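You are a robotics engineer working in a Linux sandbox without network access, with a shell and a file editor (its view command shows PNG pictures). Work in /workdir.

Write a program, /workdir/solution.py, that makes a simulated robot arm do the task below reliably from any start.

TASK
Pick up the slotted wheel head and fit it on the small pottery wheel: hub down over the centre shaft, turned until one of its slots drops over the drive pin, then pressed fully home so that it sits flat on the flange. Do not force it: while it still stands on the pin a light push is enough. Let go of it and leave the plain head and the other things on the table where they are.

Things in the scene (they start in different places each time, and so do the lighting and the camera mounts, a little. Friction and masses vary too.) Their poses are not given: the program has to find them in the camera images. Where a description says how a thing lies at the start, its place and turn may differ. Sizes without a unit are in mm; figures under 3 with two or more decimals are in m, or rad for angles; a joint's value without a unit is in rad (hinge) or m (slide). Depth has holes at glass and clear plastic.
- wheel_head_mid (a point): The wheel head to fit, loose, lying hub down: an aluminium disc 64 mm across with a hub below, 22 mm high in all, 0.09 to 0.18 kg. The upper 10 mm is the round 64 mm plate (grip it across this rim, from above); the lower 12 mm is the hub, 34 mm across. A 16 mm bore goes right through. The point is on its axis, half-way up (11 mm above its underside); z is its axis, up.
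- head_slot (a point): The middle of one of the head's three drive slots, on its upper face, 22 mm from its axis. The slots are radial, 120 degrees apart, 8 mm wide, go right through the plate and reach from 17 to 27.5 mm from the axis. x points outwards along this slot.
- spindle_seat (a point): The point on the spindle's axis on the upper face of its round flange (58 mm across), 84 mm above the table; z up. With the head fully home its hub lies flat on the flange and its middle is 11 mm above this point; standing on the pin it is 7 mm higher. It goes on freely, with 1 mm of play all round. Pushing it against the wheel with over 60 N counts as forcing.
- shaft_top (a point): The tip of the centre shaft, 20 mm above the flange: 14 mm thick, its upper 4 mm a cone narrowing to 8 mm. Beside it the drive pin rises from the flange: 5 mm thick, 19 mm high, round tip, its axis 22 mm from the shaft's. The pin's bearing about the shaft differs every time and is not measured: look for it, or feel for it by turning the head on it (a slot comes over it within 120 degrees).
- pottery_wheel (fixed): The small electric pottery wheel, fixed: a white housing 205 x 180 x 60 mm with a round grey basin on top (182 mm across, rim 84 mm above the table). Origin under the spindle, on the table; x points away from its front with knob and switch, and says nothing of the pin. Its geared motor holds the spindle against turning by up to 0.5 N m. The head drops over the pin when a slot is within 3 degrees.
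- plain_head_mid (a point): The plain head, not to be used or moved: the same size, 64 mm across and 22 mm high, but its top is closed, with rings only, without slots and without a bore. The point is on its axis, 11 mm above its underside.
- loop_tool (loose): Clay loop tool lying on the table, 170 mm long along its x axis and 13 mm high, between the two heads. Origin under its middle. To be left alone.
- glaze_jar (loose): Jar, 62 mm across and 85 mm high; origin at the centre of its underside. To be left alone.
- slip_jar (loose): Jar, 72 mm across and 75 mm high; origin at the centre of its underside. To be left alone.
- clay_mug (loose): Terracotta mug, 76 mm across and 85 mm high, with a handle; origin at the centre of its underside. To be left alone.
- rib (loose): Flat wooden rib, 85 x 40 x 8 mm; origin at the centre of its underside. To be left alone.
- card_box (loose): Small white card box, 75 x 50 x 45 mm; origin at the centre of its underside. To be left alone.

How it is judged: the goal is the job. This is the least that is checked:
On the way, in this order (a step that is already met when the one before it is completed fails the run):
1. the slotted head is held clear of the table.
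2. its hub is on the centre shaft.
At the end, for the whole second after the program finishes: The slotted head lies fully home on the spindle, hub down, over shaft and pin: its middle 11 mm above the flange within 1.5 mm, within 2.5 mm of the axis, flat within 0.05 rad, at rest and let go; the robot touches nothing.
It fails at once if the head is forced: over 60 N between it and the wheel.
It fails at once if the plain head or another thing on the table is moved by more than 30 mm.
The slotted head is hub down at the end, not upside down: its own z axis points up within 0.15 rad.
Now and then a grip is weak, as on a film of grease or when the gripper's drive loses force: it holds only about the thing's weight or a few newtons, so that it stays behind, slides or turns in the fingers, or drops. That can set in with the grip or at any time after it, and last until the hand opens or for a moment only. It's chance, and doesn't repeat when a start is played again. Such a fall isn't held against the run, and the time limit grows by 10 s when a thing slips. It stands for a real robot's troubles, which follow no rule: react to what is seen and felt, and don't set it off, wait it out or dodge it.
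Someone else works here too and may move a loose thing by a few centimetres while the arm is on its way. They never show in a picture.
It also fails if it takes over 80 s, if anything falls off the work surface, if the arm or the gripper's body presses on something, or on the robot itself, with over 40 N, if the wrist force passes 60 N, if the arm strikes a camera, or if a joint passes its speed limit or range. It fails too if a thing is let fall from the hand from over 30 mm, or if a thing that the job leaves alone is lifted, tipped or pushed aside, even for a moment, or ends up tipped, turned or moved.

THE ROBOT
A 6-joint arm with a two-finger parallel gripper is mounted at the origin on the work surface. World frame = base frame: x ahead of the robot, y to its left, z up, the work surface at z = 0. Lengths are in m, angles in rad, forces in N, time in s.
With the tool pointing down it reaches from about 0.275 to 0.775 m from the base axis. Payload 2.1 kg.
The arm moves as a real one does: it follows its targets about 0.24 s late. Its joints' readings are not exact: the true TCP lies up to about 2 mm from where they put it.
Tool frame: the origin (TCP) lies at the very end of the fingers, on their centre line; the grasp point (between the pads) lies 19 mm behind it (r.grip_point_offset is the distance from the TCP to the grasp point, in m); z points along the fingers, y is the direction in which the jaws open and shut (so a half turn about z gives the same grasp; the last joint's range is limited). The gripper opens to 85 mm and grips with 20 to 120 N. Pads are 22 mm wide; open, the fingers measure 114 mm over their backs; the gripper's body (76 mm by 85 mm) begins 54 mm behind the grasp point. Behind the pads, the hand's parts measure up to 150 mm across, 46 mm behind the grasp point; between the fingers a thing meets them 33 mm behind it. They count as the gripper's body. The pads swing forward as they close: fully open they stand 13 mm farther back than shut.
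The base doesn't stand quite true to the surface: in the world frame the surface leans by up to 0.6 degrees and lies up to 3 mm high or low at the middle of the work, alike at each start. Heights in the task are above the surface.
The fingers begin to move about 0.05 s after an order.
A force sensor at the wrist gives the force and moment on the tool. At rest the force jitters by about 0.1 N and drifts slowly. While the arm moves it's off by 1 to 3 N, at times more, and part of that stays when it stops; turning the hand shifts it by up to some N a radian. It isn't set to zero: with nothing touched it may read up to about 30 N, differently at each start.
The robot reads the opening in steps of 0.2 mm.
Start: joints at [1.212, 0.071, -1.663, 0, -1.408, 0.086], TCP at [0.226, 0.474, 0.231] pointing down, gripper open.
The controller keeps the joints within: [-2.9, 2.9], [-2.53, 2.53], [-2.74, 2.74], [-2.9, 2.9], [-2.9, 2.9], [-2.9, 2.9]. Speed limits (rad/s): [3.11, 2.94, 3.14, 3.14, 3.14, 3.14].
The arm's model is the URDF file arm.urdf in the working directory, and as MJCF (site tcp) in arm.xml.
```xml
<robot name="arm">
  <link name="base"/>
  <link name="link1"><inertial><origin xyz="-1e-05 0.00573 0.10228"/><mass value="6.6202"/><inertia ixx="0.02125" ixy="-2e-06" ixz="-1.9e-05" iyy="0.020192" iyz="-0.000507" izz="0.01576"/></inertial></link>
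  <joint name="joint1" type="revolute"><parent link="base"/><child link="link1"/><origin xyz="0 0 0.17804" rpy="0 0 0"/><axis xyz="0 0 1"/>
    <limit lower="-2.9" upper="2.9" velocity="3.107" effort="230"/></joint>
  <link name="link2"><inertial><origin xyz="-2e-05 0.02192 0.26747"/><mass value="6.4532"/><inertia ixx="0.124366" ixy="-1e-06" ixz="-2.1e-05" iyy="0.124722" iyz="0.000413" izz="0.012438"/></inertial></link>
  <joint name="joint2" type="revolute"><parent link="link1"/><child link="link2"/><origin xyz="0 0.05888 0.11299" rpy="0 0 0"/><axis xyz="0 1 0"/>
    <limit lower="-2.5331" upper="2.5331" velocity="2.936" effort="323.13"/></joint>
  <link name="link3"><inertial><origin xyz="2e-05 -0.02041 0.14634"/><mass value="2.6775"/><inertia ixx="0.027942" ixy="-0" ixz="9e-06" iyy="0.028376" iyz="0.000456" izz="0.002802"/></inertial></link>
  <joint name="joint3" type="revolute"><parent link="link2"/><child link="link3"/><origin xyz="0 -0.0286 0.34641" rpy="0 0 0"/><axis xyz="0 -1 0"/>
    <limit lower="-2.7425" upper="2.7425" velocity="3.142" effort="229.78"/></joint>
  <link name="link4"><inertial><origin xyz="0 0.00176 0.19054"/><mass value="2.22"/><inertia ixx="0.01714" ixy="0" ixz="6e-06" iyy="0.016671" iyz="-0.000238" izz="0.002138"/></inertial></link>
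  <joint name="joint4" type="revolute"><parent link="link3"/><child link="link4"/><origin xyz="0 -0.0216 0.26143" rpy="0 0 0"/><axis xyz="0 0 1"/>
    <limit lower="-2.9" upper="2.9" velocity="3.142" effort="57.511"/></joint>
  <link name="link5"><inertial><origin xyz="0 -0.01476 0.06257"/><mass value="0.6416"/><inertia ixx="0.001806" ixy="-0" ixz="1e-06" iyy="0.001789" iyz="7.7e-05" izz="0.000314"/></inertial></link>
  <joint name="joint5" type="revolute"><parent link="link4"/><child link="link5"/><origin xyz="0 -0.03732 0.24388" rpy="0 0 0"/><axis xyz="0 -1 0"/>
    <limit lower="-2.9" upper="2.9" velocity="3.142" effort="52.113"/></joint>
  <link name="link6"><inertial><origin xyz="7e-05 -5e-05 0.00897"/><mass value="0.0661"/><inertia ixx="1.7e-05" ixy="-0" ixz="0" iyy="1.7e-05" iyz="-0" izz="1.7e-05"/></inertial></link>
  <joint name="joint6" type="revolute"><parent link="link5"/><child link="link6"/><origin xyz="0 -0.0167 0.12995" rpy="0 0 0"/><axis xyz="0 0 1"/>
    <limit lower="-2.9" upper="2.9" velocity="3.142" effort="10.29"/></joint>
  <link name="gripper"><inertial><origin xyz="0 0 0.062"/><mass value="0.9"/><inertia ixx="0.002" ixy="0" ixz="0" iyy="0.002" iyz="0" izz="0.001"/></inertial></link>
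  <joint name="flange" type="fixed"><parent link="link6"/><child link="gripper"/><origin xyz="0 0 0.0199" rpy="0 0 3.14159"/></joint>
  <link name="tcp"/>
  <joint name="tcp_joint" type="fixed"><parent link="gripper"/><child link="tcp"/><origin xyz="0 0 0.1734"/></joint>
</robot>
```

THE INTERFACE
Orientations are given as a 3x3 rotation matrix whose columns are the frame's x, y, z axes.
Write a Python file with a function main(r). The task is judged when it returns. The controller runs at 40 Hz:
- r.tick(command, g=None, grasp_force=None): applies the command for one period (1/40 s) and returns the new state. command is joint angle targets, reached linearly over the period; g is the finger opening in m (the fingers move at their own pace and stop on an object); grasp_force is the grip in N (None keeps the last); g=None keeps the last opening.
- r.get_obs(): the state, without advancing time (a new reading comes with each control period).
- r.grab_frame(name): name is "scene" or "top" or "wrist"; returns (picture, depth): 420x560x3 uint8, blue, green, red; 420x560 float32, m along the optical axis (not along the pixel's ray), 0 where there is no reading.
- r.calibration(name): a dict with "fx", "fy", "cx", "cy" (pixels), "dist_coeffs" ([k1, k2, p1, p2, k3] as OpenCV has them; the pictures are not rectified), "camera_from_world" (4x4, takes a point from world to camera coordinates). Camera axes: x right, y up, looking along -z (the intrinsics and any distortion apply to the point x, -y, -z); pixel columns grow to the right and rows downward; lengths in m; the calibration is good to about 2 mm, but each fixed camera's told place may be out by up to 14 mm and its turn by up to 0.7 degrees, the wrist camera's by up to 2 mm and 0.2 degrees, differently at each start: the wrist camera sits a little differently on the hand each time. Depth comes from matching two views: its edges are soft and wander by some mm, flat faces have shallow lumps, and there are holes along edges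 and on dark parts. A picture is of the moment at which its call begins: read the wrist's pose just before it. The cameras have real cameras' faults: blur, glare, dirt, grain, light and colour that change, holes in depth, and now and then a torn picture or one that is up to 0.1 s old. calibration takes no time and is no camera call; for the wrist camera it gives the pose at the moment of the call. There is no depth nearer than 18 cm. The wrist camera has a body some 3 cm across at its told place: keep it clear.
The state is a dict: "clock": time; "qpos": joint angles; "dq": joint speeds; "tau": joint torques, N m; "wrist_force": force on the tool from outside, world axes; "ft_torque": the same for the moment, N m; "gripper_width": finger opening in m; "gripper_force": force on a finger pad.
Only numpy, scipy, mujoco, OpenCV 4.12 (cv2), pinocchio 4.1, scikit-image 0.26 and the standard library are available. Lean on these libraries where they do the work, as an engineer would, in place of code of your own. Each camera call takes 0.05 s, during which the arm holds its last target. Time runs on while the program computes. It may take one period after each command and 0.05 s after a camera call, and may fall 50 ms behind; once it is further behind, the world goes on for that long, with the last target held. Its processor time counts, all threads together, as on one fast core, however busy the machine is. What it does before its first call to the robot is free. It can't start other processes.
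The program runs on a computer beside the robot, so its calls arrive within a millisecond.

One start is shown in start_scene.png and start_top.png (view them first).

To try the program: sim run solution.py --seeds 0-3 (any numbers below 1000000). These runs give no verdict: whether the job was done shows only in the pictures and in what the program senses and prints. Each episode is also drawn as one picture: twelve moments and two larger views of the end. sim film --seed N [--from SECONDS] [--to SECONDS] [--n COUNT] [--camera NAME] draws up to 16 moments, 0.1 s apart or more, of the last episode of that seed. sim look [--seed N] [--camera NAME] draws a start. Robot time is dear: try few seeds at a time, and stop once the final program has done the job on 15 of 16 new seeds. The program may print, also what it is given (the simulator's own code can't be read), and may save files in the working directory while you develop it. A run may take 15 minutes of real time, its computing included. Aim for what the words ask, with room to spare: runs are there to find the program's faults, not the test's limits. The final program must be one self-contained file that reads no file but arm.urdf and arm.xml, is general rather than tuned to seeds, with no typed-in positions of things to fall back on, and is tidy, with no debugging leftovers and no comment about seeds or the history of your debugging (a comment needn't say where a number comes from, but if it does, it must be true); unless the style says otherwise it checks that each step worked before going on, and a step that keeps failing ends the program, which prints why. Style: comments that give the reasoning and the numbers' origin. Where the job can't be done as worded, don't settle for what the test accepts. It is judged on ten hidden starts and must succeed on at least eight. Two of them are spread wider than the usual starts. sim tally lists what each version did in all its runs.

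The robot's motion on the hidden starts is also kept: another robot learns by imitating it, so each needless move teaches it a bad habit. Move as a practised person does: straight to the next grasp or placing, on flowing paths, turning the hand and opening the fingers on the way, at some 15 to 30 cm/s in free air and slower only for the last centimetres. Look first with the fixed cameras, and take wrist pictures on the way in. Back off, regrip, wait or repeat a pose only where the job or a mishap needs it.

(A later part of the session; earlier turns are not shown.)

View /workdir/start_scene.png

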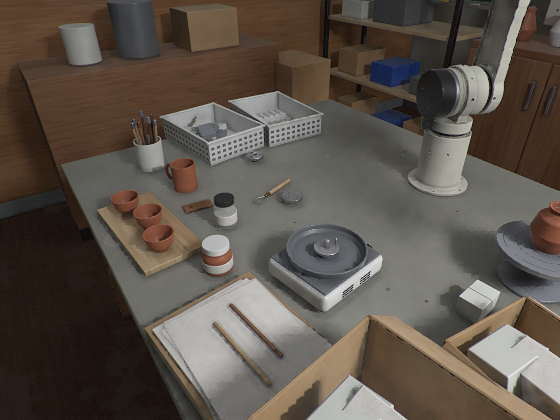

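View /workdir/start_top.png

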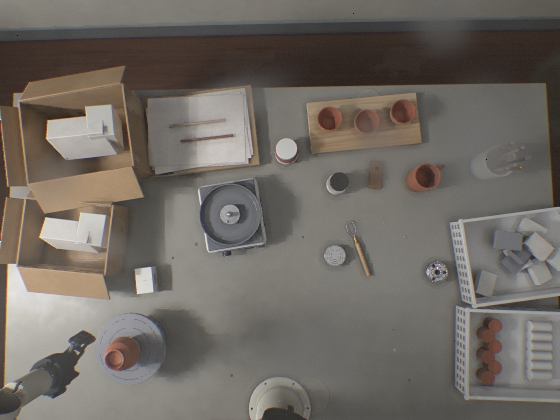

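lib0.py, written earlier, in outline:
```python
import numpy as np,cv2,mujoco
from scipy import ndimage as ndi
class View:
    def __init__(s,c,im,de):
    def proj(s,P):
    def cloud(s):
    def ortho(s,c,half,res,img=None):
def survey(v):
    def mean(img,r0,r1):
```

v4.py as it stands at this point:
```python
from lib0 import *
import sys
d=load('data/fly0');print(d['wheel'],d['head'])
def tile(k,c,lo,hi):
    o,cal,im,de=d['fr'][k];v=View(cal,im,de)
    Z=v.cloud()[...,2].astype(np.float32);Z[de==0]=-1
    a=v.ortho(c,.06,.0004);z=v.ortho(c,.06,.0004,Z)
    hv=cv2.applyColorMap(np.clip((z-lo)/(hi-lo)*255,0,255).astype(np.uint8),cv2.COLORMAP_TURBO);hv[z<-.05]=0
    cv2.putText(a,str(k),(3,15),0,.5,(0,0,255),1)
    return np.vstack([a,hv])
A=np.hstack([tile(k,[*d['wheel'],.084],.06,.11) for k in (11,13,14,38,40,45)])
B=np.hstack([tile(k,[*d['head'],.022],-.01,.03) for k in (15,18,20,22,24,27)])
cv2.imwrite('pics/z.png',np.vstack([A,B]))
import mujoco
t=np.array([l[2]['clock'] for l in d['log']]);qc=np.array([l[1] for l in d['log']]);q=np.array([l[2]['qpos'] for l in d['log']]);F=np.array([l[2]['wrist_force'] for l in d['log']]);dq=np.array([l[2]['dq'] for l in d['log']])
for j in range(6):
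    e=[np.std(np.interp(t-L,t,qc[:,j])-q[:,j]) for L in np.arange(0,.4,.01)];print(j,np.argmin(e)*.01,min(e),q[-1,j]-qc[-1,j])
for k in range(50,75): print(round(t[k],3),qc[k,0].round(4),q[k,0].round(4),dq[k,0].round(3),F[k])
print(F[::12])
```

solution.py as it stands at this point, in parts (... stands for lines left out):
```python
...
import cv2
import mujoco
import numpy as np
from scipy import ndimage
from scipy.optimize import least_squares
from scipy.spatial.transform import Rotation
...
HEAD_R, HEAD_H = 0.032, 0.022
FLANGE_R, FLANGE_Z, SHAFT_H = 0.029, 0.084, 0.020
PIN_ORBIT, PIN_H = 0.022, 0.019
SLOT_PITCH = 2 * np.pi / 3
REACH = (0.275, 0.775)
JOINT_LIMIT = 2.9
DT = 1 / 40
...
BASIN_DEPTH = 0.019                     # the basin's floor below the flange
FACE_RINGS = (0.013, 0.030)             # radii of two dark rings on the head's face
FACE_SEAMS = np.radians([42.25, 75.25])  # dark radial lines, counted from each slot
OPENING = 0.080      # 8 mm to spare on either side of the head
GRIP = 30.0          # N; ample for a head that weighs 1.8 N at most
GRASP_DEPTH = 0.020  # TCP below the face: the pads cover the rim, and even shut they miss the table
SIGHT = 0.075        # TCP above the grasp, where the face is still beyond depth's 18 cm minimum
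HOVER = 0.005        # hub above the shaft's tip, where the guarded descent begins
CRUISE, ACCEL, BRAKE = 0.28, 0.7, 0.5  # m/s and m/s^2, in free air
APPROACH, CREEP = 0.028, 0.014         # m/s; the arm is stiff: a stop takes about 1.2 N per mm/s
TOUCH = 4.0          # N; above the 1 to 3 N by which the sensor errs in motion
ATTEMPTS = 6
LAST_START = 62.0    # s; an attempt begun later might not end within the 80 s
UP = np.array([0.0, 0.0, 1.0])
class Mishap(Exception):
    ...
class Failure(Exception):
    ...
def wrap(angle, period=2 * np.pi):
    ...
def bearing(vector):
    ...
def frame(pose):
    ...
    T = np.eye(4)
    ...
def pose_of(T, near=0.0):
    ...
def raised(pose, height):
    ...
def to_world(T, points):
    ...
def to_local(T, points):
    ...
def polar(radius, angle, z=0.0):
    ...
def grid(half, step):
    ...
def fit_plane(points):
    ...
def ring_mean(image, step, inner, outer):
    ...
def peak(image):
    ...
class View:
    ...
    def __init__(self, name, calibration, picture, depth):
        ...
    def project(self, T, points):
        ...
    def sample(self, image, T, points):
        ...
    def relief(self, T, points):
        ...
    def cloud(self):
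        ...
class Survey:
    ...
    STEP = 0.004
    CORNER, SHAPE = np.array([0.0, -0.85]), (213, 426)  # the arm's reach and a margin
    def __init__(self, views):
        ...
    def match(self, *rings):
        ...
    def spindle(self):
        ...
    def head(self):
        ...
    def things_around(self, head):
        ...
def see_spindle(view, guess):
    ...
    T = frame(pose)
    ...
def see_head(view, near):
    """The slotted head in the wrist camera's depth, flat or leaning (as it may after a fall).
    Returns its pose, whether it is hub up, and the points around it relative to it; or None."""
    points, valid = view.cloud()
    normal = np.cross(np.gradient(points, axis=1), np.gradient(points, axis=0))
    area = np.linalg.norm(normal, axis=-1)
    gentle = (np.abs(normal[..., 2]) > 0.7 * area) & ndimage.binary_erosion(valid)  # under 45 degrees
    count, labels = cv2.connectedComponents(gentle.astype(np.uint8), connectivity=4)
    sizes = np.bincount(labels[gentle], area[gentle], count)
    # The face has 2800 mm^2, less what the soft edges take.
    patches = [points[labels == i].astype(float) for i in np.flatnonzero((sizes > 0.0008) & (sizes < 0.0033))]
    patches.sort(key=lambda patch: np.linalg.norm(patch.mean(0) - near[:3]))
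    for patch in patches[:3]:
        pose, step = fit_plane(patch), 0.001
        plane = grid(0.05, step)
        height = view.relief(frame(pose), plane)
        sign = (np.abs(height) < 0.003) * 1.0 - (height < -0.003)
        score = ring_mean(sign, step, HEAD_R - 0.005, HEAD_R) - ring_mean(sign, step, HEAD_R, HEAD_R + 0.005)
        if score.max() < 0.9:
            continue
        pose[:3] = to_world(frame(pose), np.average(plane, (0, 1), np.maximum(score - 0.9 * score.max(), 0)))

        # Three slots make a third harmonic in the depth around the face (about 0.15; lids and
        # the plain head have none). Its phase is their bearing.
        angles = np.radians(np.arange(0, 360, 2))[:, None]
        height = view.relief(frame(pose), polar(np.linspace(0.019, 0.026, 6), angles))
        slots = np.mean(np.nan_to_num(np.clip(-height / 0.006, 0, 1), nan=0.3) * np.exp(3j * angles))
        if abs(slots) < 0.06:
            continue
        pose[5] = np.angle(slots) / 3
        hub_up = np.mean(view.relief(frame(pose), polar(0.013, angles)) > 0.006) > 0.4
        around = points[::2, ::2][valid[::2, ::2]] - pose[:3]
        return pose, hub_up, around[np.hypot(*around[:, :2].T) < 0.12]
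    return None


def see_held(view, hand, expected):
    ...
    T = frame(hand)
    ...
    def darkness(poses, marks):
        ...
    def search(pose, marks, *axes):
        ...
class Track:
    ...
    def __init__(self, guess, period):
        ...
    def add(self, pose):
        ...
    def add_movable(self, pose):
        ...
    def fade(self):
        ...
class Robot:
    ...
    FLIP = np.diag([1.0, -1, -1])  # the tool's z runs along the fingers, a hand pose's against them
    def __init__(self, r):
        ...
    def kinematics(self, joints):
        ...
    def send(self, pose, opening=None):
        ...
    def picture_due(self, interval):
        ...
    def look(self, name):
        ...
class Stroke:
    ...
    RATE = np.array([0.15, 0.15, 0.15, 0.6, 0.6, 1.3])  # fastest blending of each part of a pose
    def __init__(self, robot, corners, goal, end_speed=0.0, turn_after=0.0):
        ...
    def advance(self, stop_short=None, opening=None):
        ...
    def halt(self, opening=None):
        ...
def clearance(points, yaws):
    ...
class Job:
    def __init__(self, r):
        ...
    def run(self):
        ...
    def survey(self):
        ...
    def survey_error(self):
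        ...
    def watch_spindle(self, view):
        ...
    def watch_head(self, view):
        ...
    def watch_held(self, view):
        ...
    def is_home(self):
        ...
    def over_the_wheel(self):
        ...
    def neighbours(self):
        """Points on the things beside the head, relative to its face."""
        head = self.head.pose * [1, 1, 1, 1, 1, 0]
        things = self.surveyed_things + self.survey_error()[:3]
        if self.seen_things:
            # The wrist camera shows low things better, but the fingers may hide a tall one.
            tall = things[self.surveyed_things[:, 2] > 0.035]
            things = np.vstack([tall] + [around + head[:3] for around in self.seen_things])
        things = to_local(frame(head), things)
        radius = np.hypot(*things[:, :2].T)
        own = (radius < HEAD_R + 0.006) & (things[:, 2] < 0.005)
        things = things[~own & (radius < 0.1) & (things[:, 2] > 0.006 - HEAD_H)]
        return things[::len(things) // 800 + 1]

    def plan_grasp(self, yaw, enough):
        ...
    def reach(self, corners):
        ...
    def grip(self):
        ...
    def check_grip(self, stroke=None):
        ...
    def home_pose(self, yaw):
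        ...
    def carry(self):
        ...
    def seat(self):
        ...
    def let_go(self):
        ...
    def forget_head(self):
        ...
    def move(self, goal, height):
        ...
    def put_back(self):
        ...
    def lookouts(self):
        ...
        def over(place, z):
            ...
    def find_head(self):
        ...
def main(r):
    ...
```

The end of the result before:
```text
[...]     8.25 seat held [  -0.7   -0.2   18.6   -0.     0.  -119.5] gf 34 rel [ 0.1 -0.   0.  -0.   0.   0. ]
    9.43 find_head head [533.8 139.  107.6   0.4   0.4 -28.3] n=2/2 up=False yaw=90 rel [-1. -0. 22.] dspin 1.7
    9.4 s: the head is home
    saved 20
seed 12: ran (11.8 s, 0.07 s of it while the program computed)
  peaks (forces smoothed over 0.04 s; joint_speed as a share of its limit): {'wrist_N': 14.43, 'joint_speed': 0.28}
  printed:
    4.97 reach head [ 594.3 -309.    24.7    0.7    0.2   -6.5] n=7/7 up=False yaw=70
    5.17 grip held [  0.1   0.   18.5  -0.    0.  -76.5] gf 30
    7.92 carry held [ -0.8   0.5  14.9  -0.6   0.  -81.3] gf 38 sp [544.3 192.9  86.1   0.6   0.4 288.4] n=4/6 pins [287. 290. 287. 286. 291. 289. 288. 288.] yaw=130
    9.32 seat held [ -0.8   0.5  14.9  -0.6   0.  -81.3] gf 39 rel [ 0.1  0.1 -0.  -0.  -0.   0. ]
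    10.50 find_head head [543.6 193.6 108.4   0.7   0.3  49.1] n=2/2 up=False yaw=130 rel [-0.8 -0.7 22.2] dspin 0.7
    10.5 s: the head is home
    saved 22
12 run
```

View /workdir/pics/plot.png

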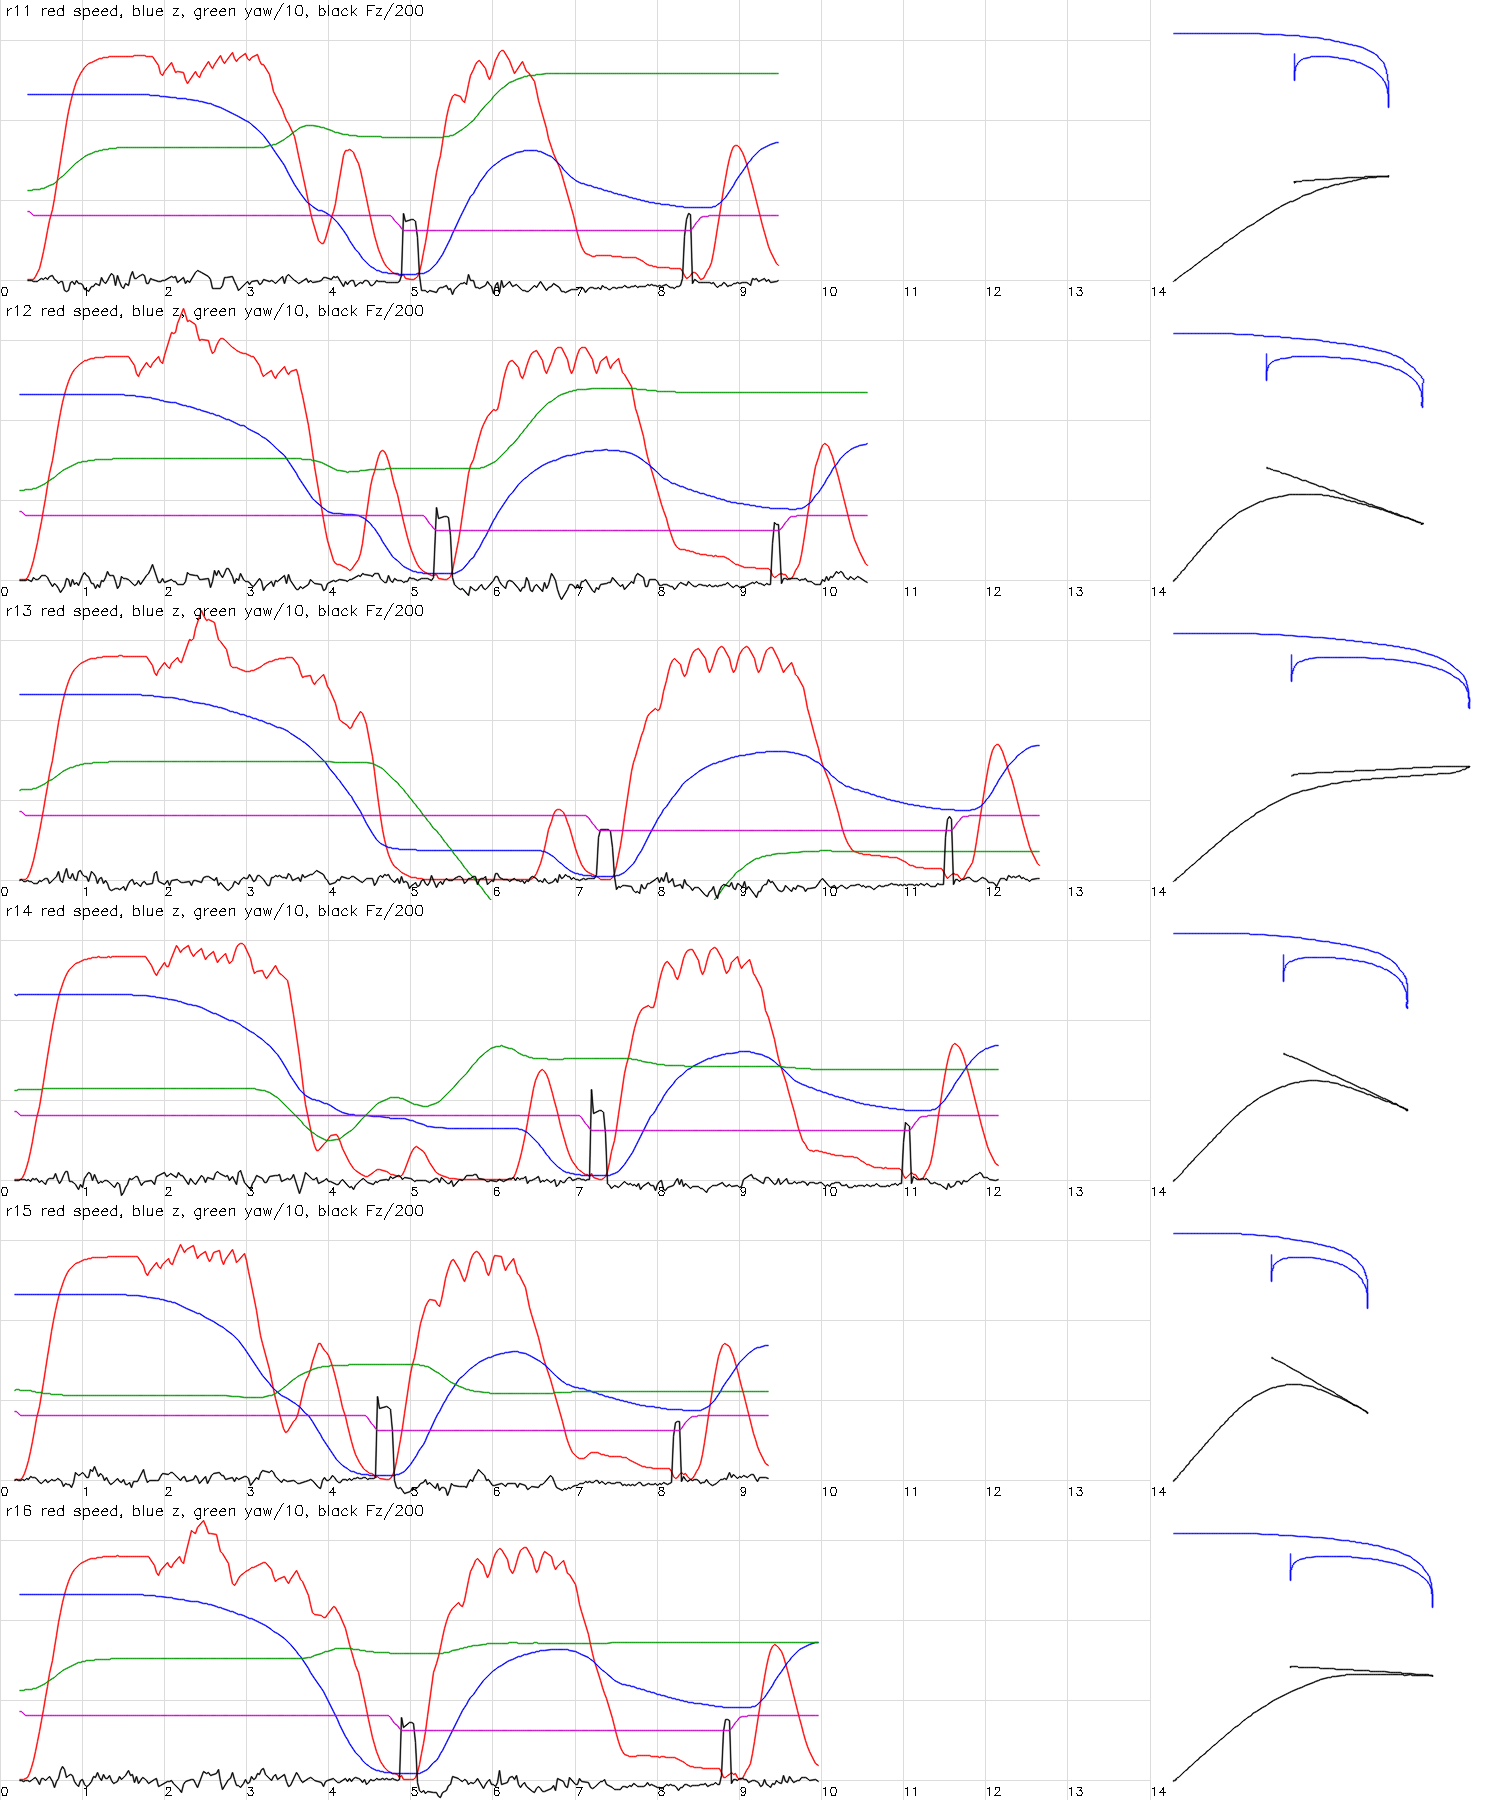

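```bash
cd /workdir; cat > v13.py <<'E'
from solution import *
from lib0 import load
import sys
rows=[]
for i in sys.argv[1:]:
    d=load(f'data/r{i}');fr=d['fr']
    class R:
        k=0
        def get_obs(s): return fr[s.k][1]
        def calibration(s,n): return fr[s.k][2]
        def grab_frame(s,n): s.k+=1;return fr[s.k-1][3:]
    r=R();j=Job(r);row=[]
    def draw(t):
        P=j.neighbours();im=np.full((240,240,3),255,np.uint8);cv2.circle(im,(120,120),32,(0,0,0))
        col=cv2.applyColorMap(np.clip((P[:,2:]+.022)/.06*255,0,255).astype(np.uint8),cv2.COLORMAP_TURBO) if len(P) else []
        for p,c in zip(P,col): cv2.circle(im,(int(120-p[1]*1000),int(120-p[0]*1000)),1,c[0].tolist(),-1)
        ys=np.radians(np.arange(0,360,5));cl=clearance(P,ys)
        for y,c in zip(ys,cl):
            cv2.circle(im,(int(120-np.sin(y)*112),int(120-np.cos(y)*112)),3,(0,0,255) if c<.005 else (0,200,255) if c<.012 else (0,200,0),-1)
        y=j.robot.hand[5];cv2.line(im,(120,120),(int(120-np.sin(y)*112),int(120-np.cos(y)*112)),(0,0,0))
        cv2.putText(im,t,(2,12),0,.4,(0,0,0));row.append(im)
    draw(f'r{i} top')
    while fr[r.k][1]['gripper_width']>.07 and len(row)<8:
        v=j.robot.look('wrist');j.watch_spindle(v);n=j.seen_things;j.watch_head(v)
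        if j.seen_things is not n: draw(f'{j.robot.last_picture:.2f} z{j.robot.hand[2]*1000:.0f} n{j.head.support}')
    while len(row)<8: row.append(row[0]*0)
    rows.append(np.hstack(row))
cv2.imwrite('pics/z.png',np.vstack(rows))
E
python3 v13.py 11 12 13 14 15 21
```

View /workdir/pics/z.png

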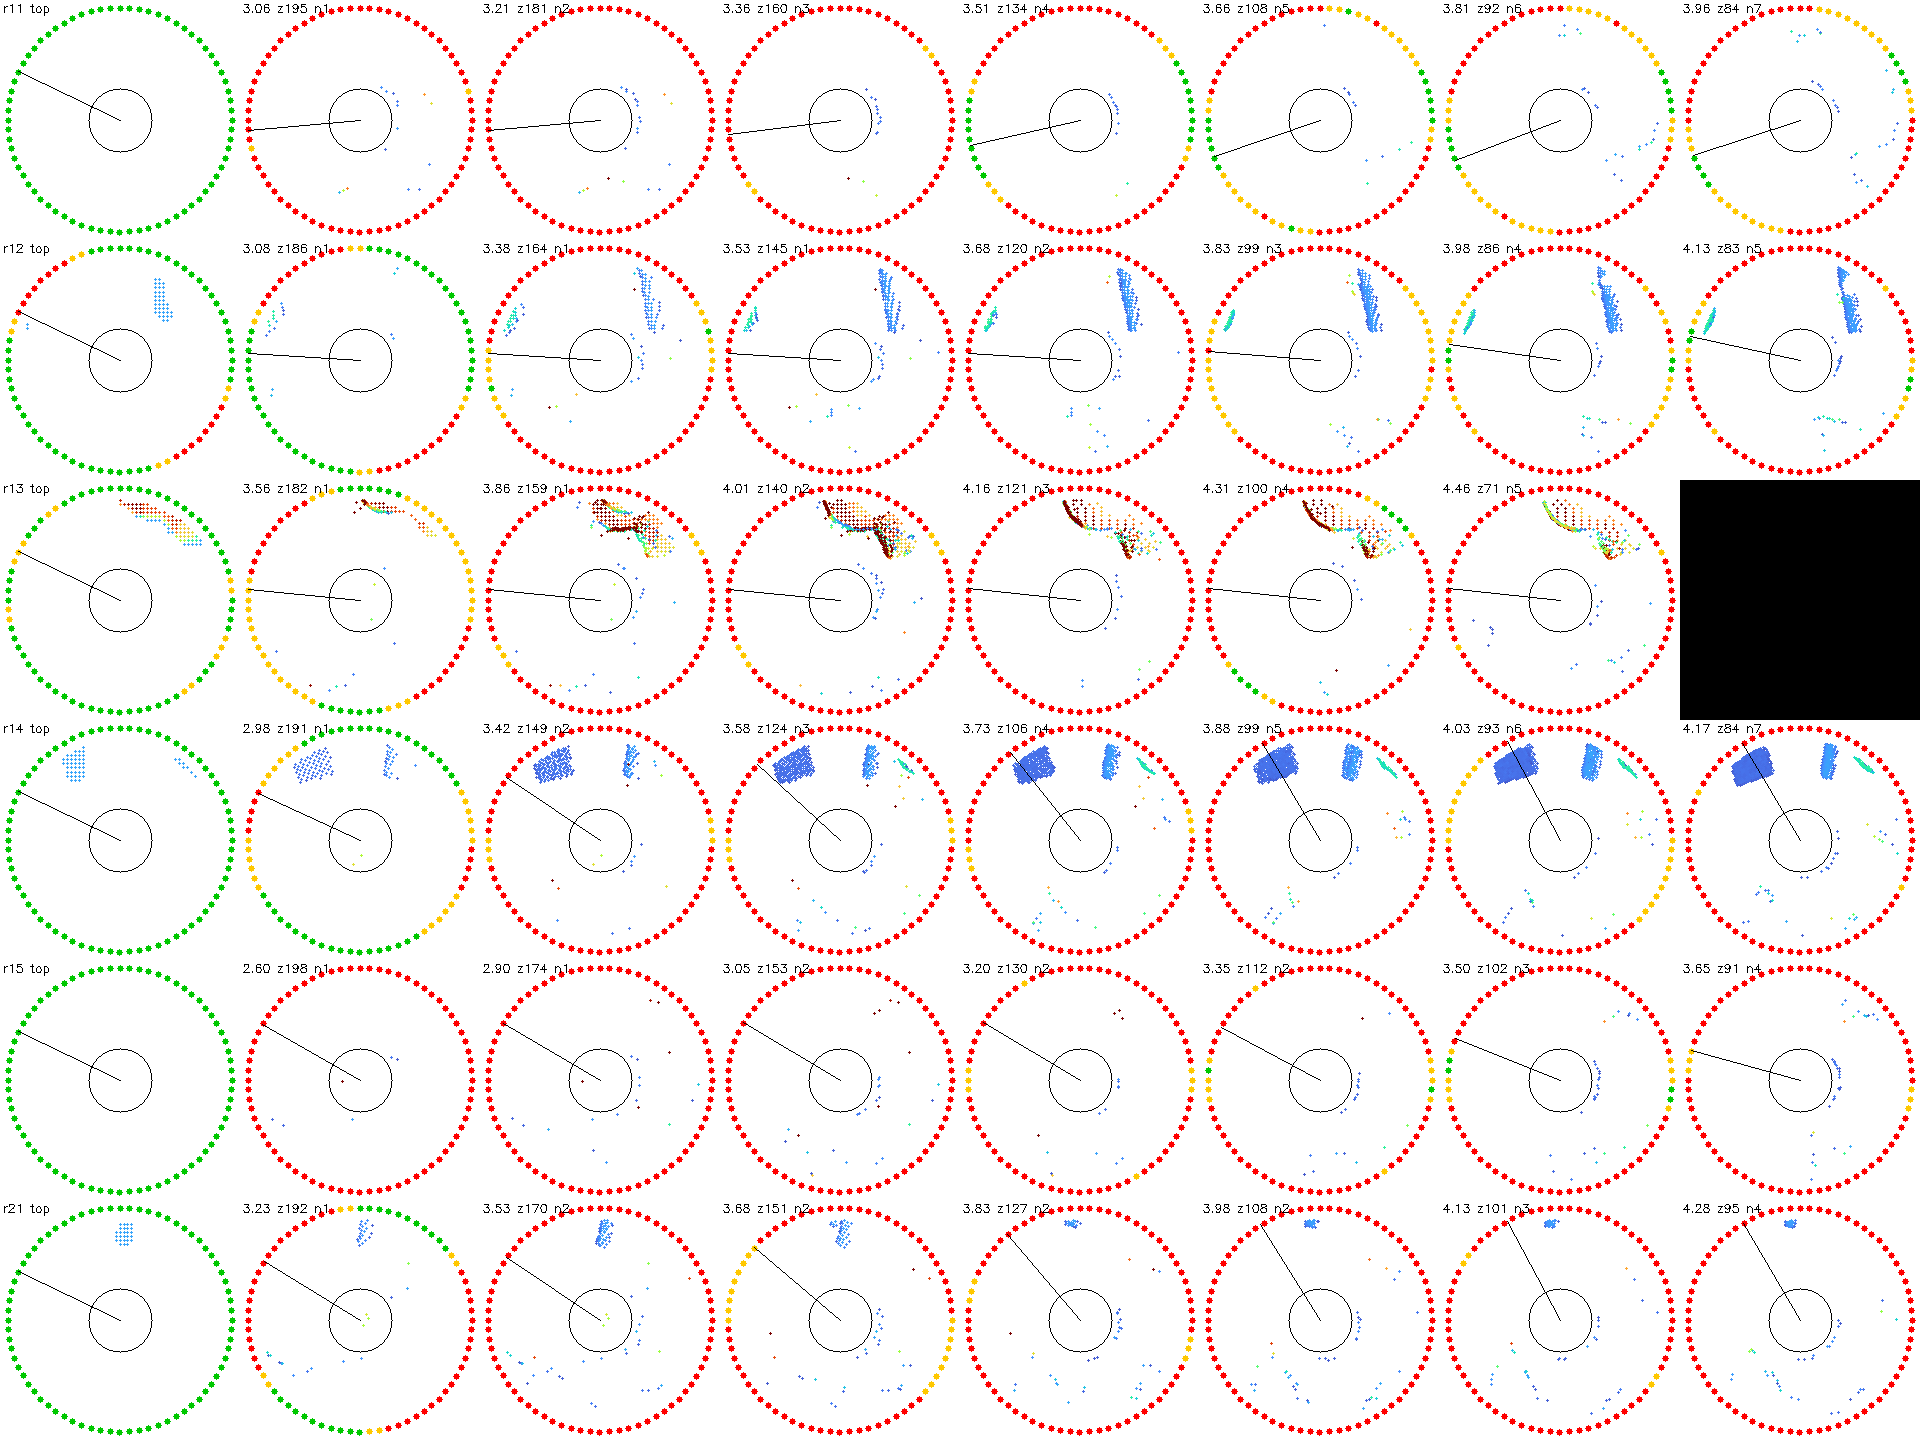

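```bash
cd /workdir; python3 - <<'E'
s=open('solution.py').read()
def rep(a,b):
    global s
    assert s.count(a)==1,(s.count(a),a)
    s=s.replace(a,b)
rep('''        around = points[::2, ::2][valid[::2, ::2]] - pose[:3]
        return pose, hub_up, around[np.hypot(*around[:, :2].T) < 0.12]
    return None
''','''        return pose, hub_up, points_around(view, pose, points, valid)
    return None


def points_around(view, head, points, valid):
    """The cloud near the head, relative to its place. Soft edges string false points through
    the air beside the head itself and beside the fingers (large holes), so those are left out."""
    holes = cv2.morphologyEx((~valid).astype(np.uint8), cv2.MORPH_OPEN, np.ones((11, 11), np.uint8))
    unsure = cv2.dilate(holes, np.ones((13, 13), np.uint8))
    u, v, _ = view.project(frame(head), polar(HEAD_R + 0.005, np.radians(np.arange(0, 360, 15))))
    cv2.fillConvexPoly(unsure, np.round(np.c_[u, v] / 2).astype(np.int32), 1)
    around = points[::2, ::2][(valid & (unsure == 0))[::2, ::2]] - head[:3]
    return around[np.hypot(*around[:, :2].T) < 0.13]
''')
rep('''        radius = np.hypot(*things[:, :2].T)
        own = (radius < HEAD_R + 0.006) & (things[:, 2] < 0.005)
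        things = things[~own & (radius < 0.1) & (things[:, 2] > 0.006 - HEAD_H)]
''','''        radius = np.hypot(*things[:, :2].T)
        things = things[(radius > HEAD_R + 0.003) & (radius < 0.1) & (things[:, 2] > 0.006 - HEAD_H)]
''')
open('solution.py','w').write(s)
E
python3 v13.py 11 12 13 14 15 21 10
```

View /workdir/pics/z.png

```text
/workdir/solution.py:118: RuntimeWarning: Mean of empty slice.
  centre = points[keep].mean(0)
numpy/_core/_methods.py:136: RuntimeWarning: invalid value encountered in divide
  ret = um.true_divide(
numpy/lib/_function_base_impl.py:571: RuntimeWarning: Mean of empty slice.
  avg = a.mean(axis, **keepdims_kw)
/workdir/solution.py:119: RuntimeWarning: Degrees of freedom <= 0 for slice
  normal = np.linalg.eigh(np.cov(points[keep].T))[1][:, 0]
numpy/lib/_function_base_impl.py:2914: RuntimeWarning: divide by zero encountered in divide
  c *= np.true_divide(1, fact)
numpy/lib/_function_base_impl.py:2914: RuntimeWarning: invalid value encountered in multiply
  c *= np.true_divide(1, fact)
Traceback (most recent call last):
  File "/workdir/v13.py", line 12, in <module>
    r=R();j=Job(r);row=[]
            ~~~^^^
  File "/workdir/solution.py", line 567, in __init__
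    survey = self.survey()
  File "/workdir/solution.py", line 607, in survey
    return Survey([self.robot.look("top") for _ in range(3)])
  File "/workdir/solution.py", line 202, in __init__
    self.table = frame(fit_plane(points[low][::4]))
                       ~~~~~~~~~^^^^^^^^^^^^^^^^^^
  File "/workdir/solution.py", line 119, in fit_plane
    normal = np.linalg.eigh(np.cov(points[keep].T))[1][:, 0]
             ~~~~~~~~~~~~~~^^^^^^^^^^^^^^^^^^^^^^^^
numpy.linalg.LinAlgError: Eigenvalues did not converge
```

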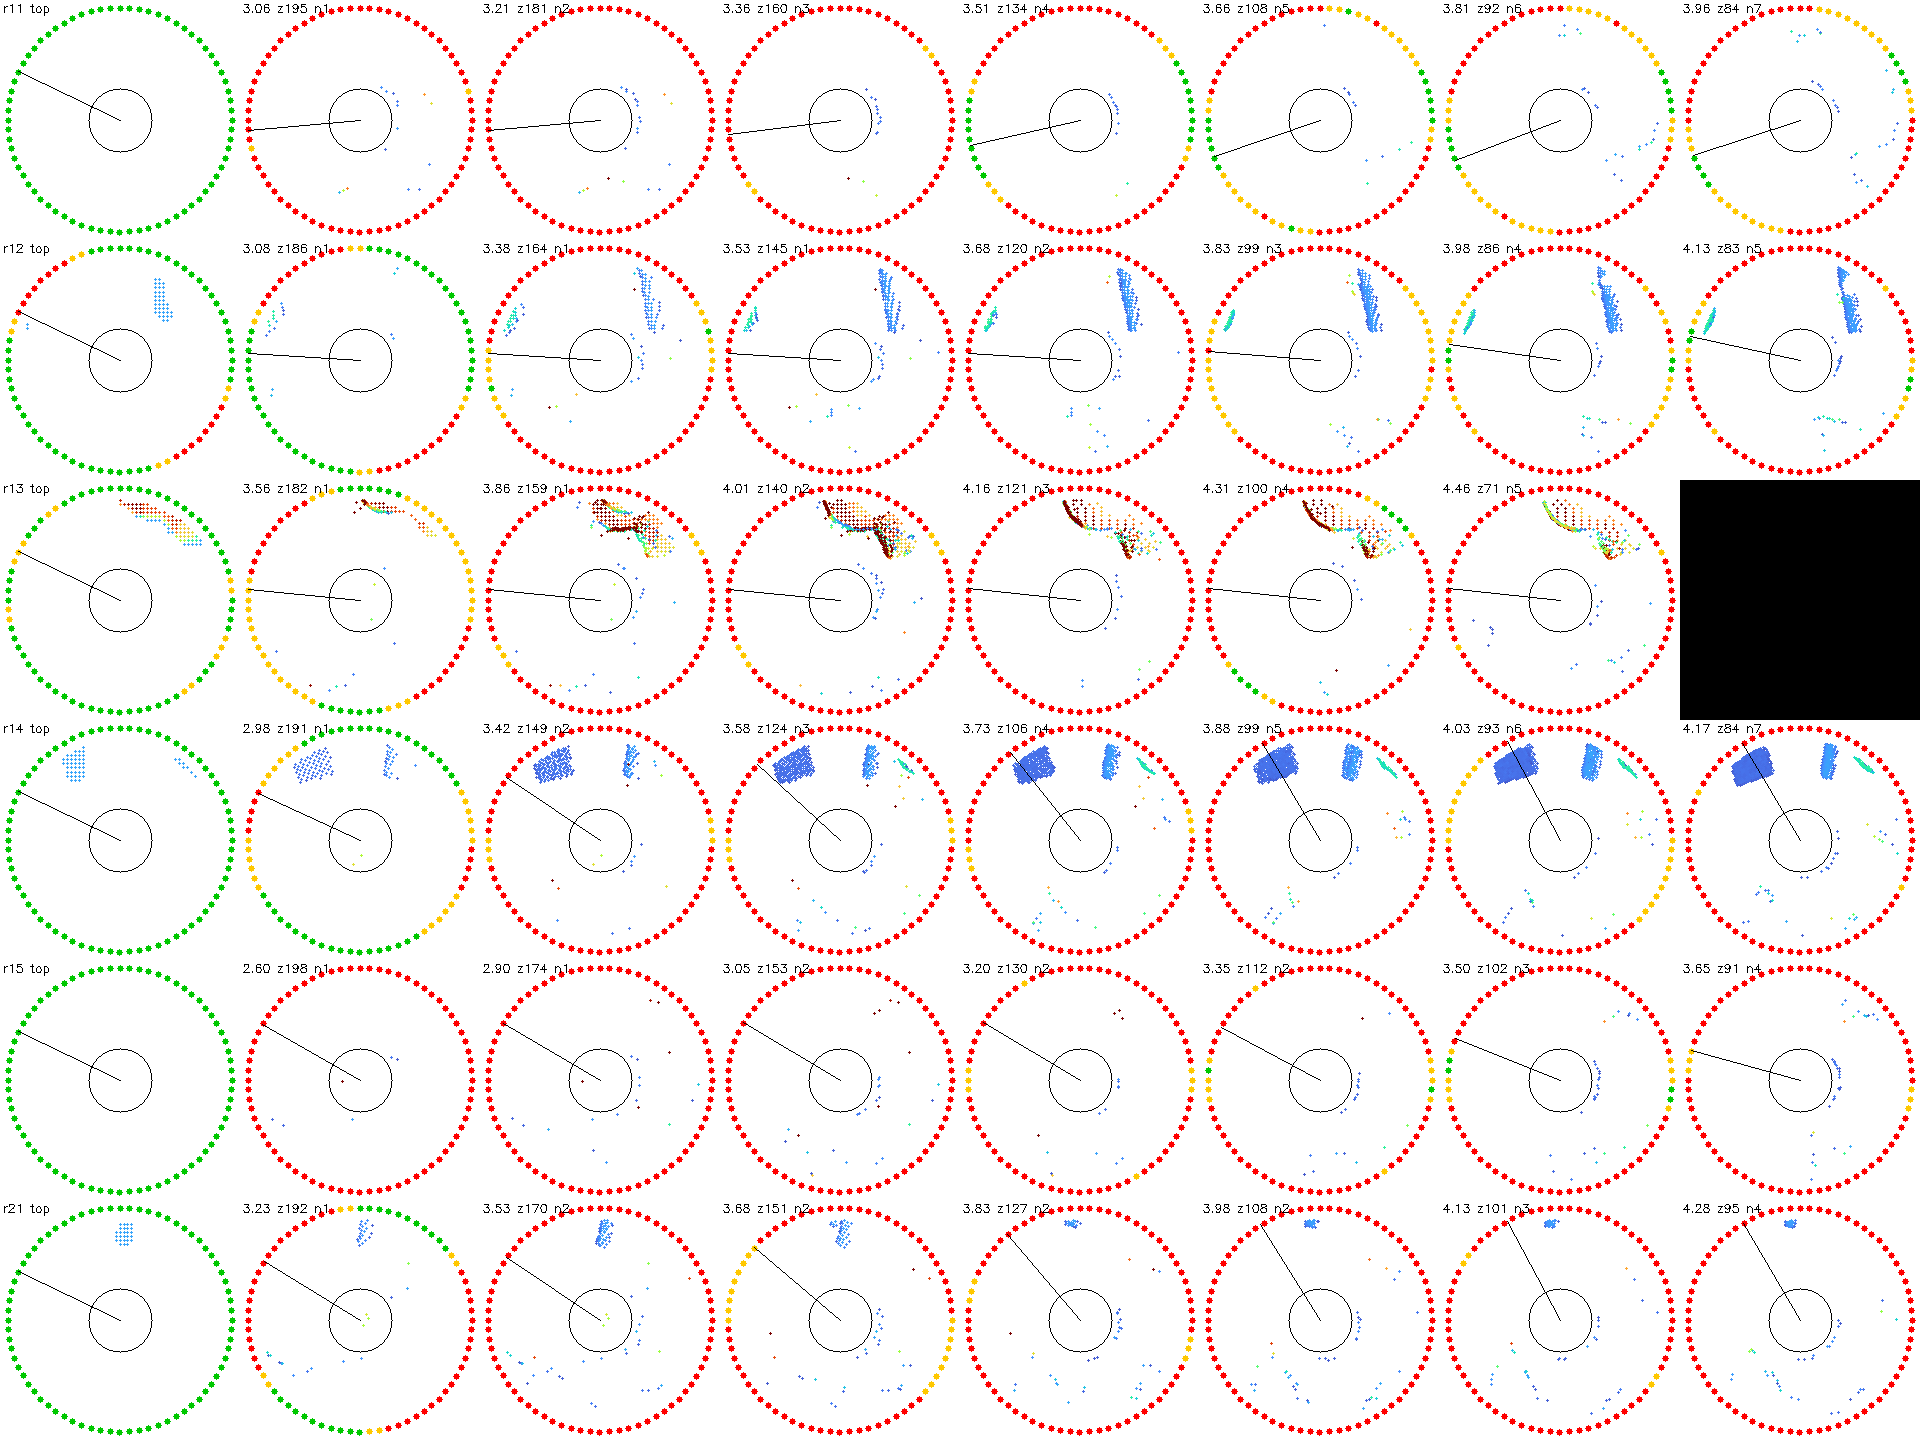

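```bash
cd /workdir; python3 v13.py 11 12 13 14 15 21 22
```

View /workdir/pics/z.png

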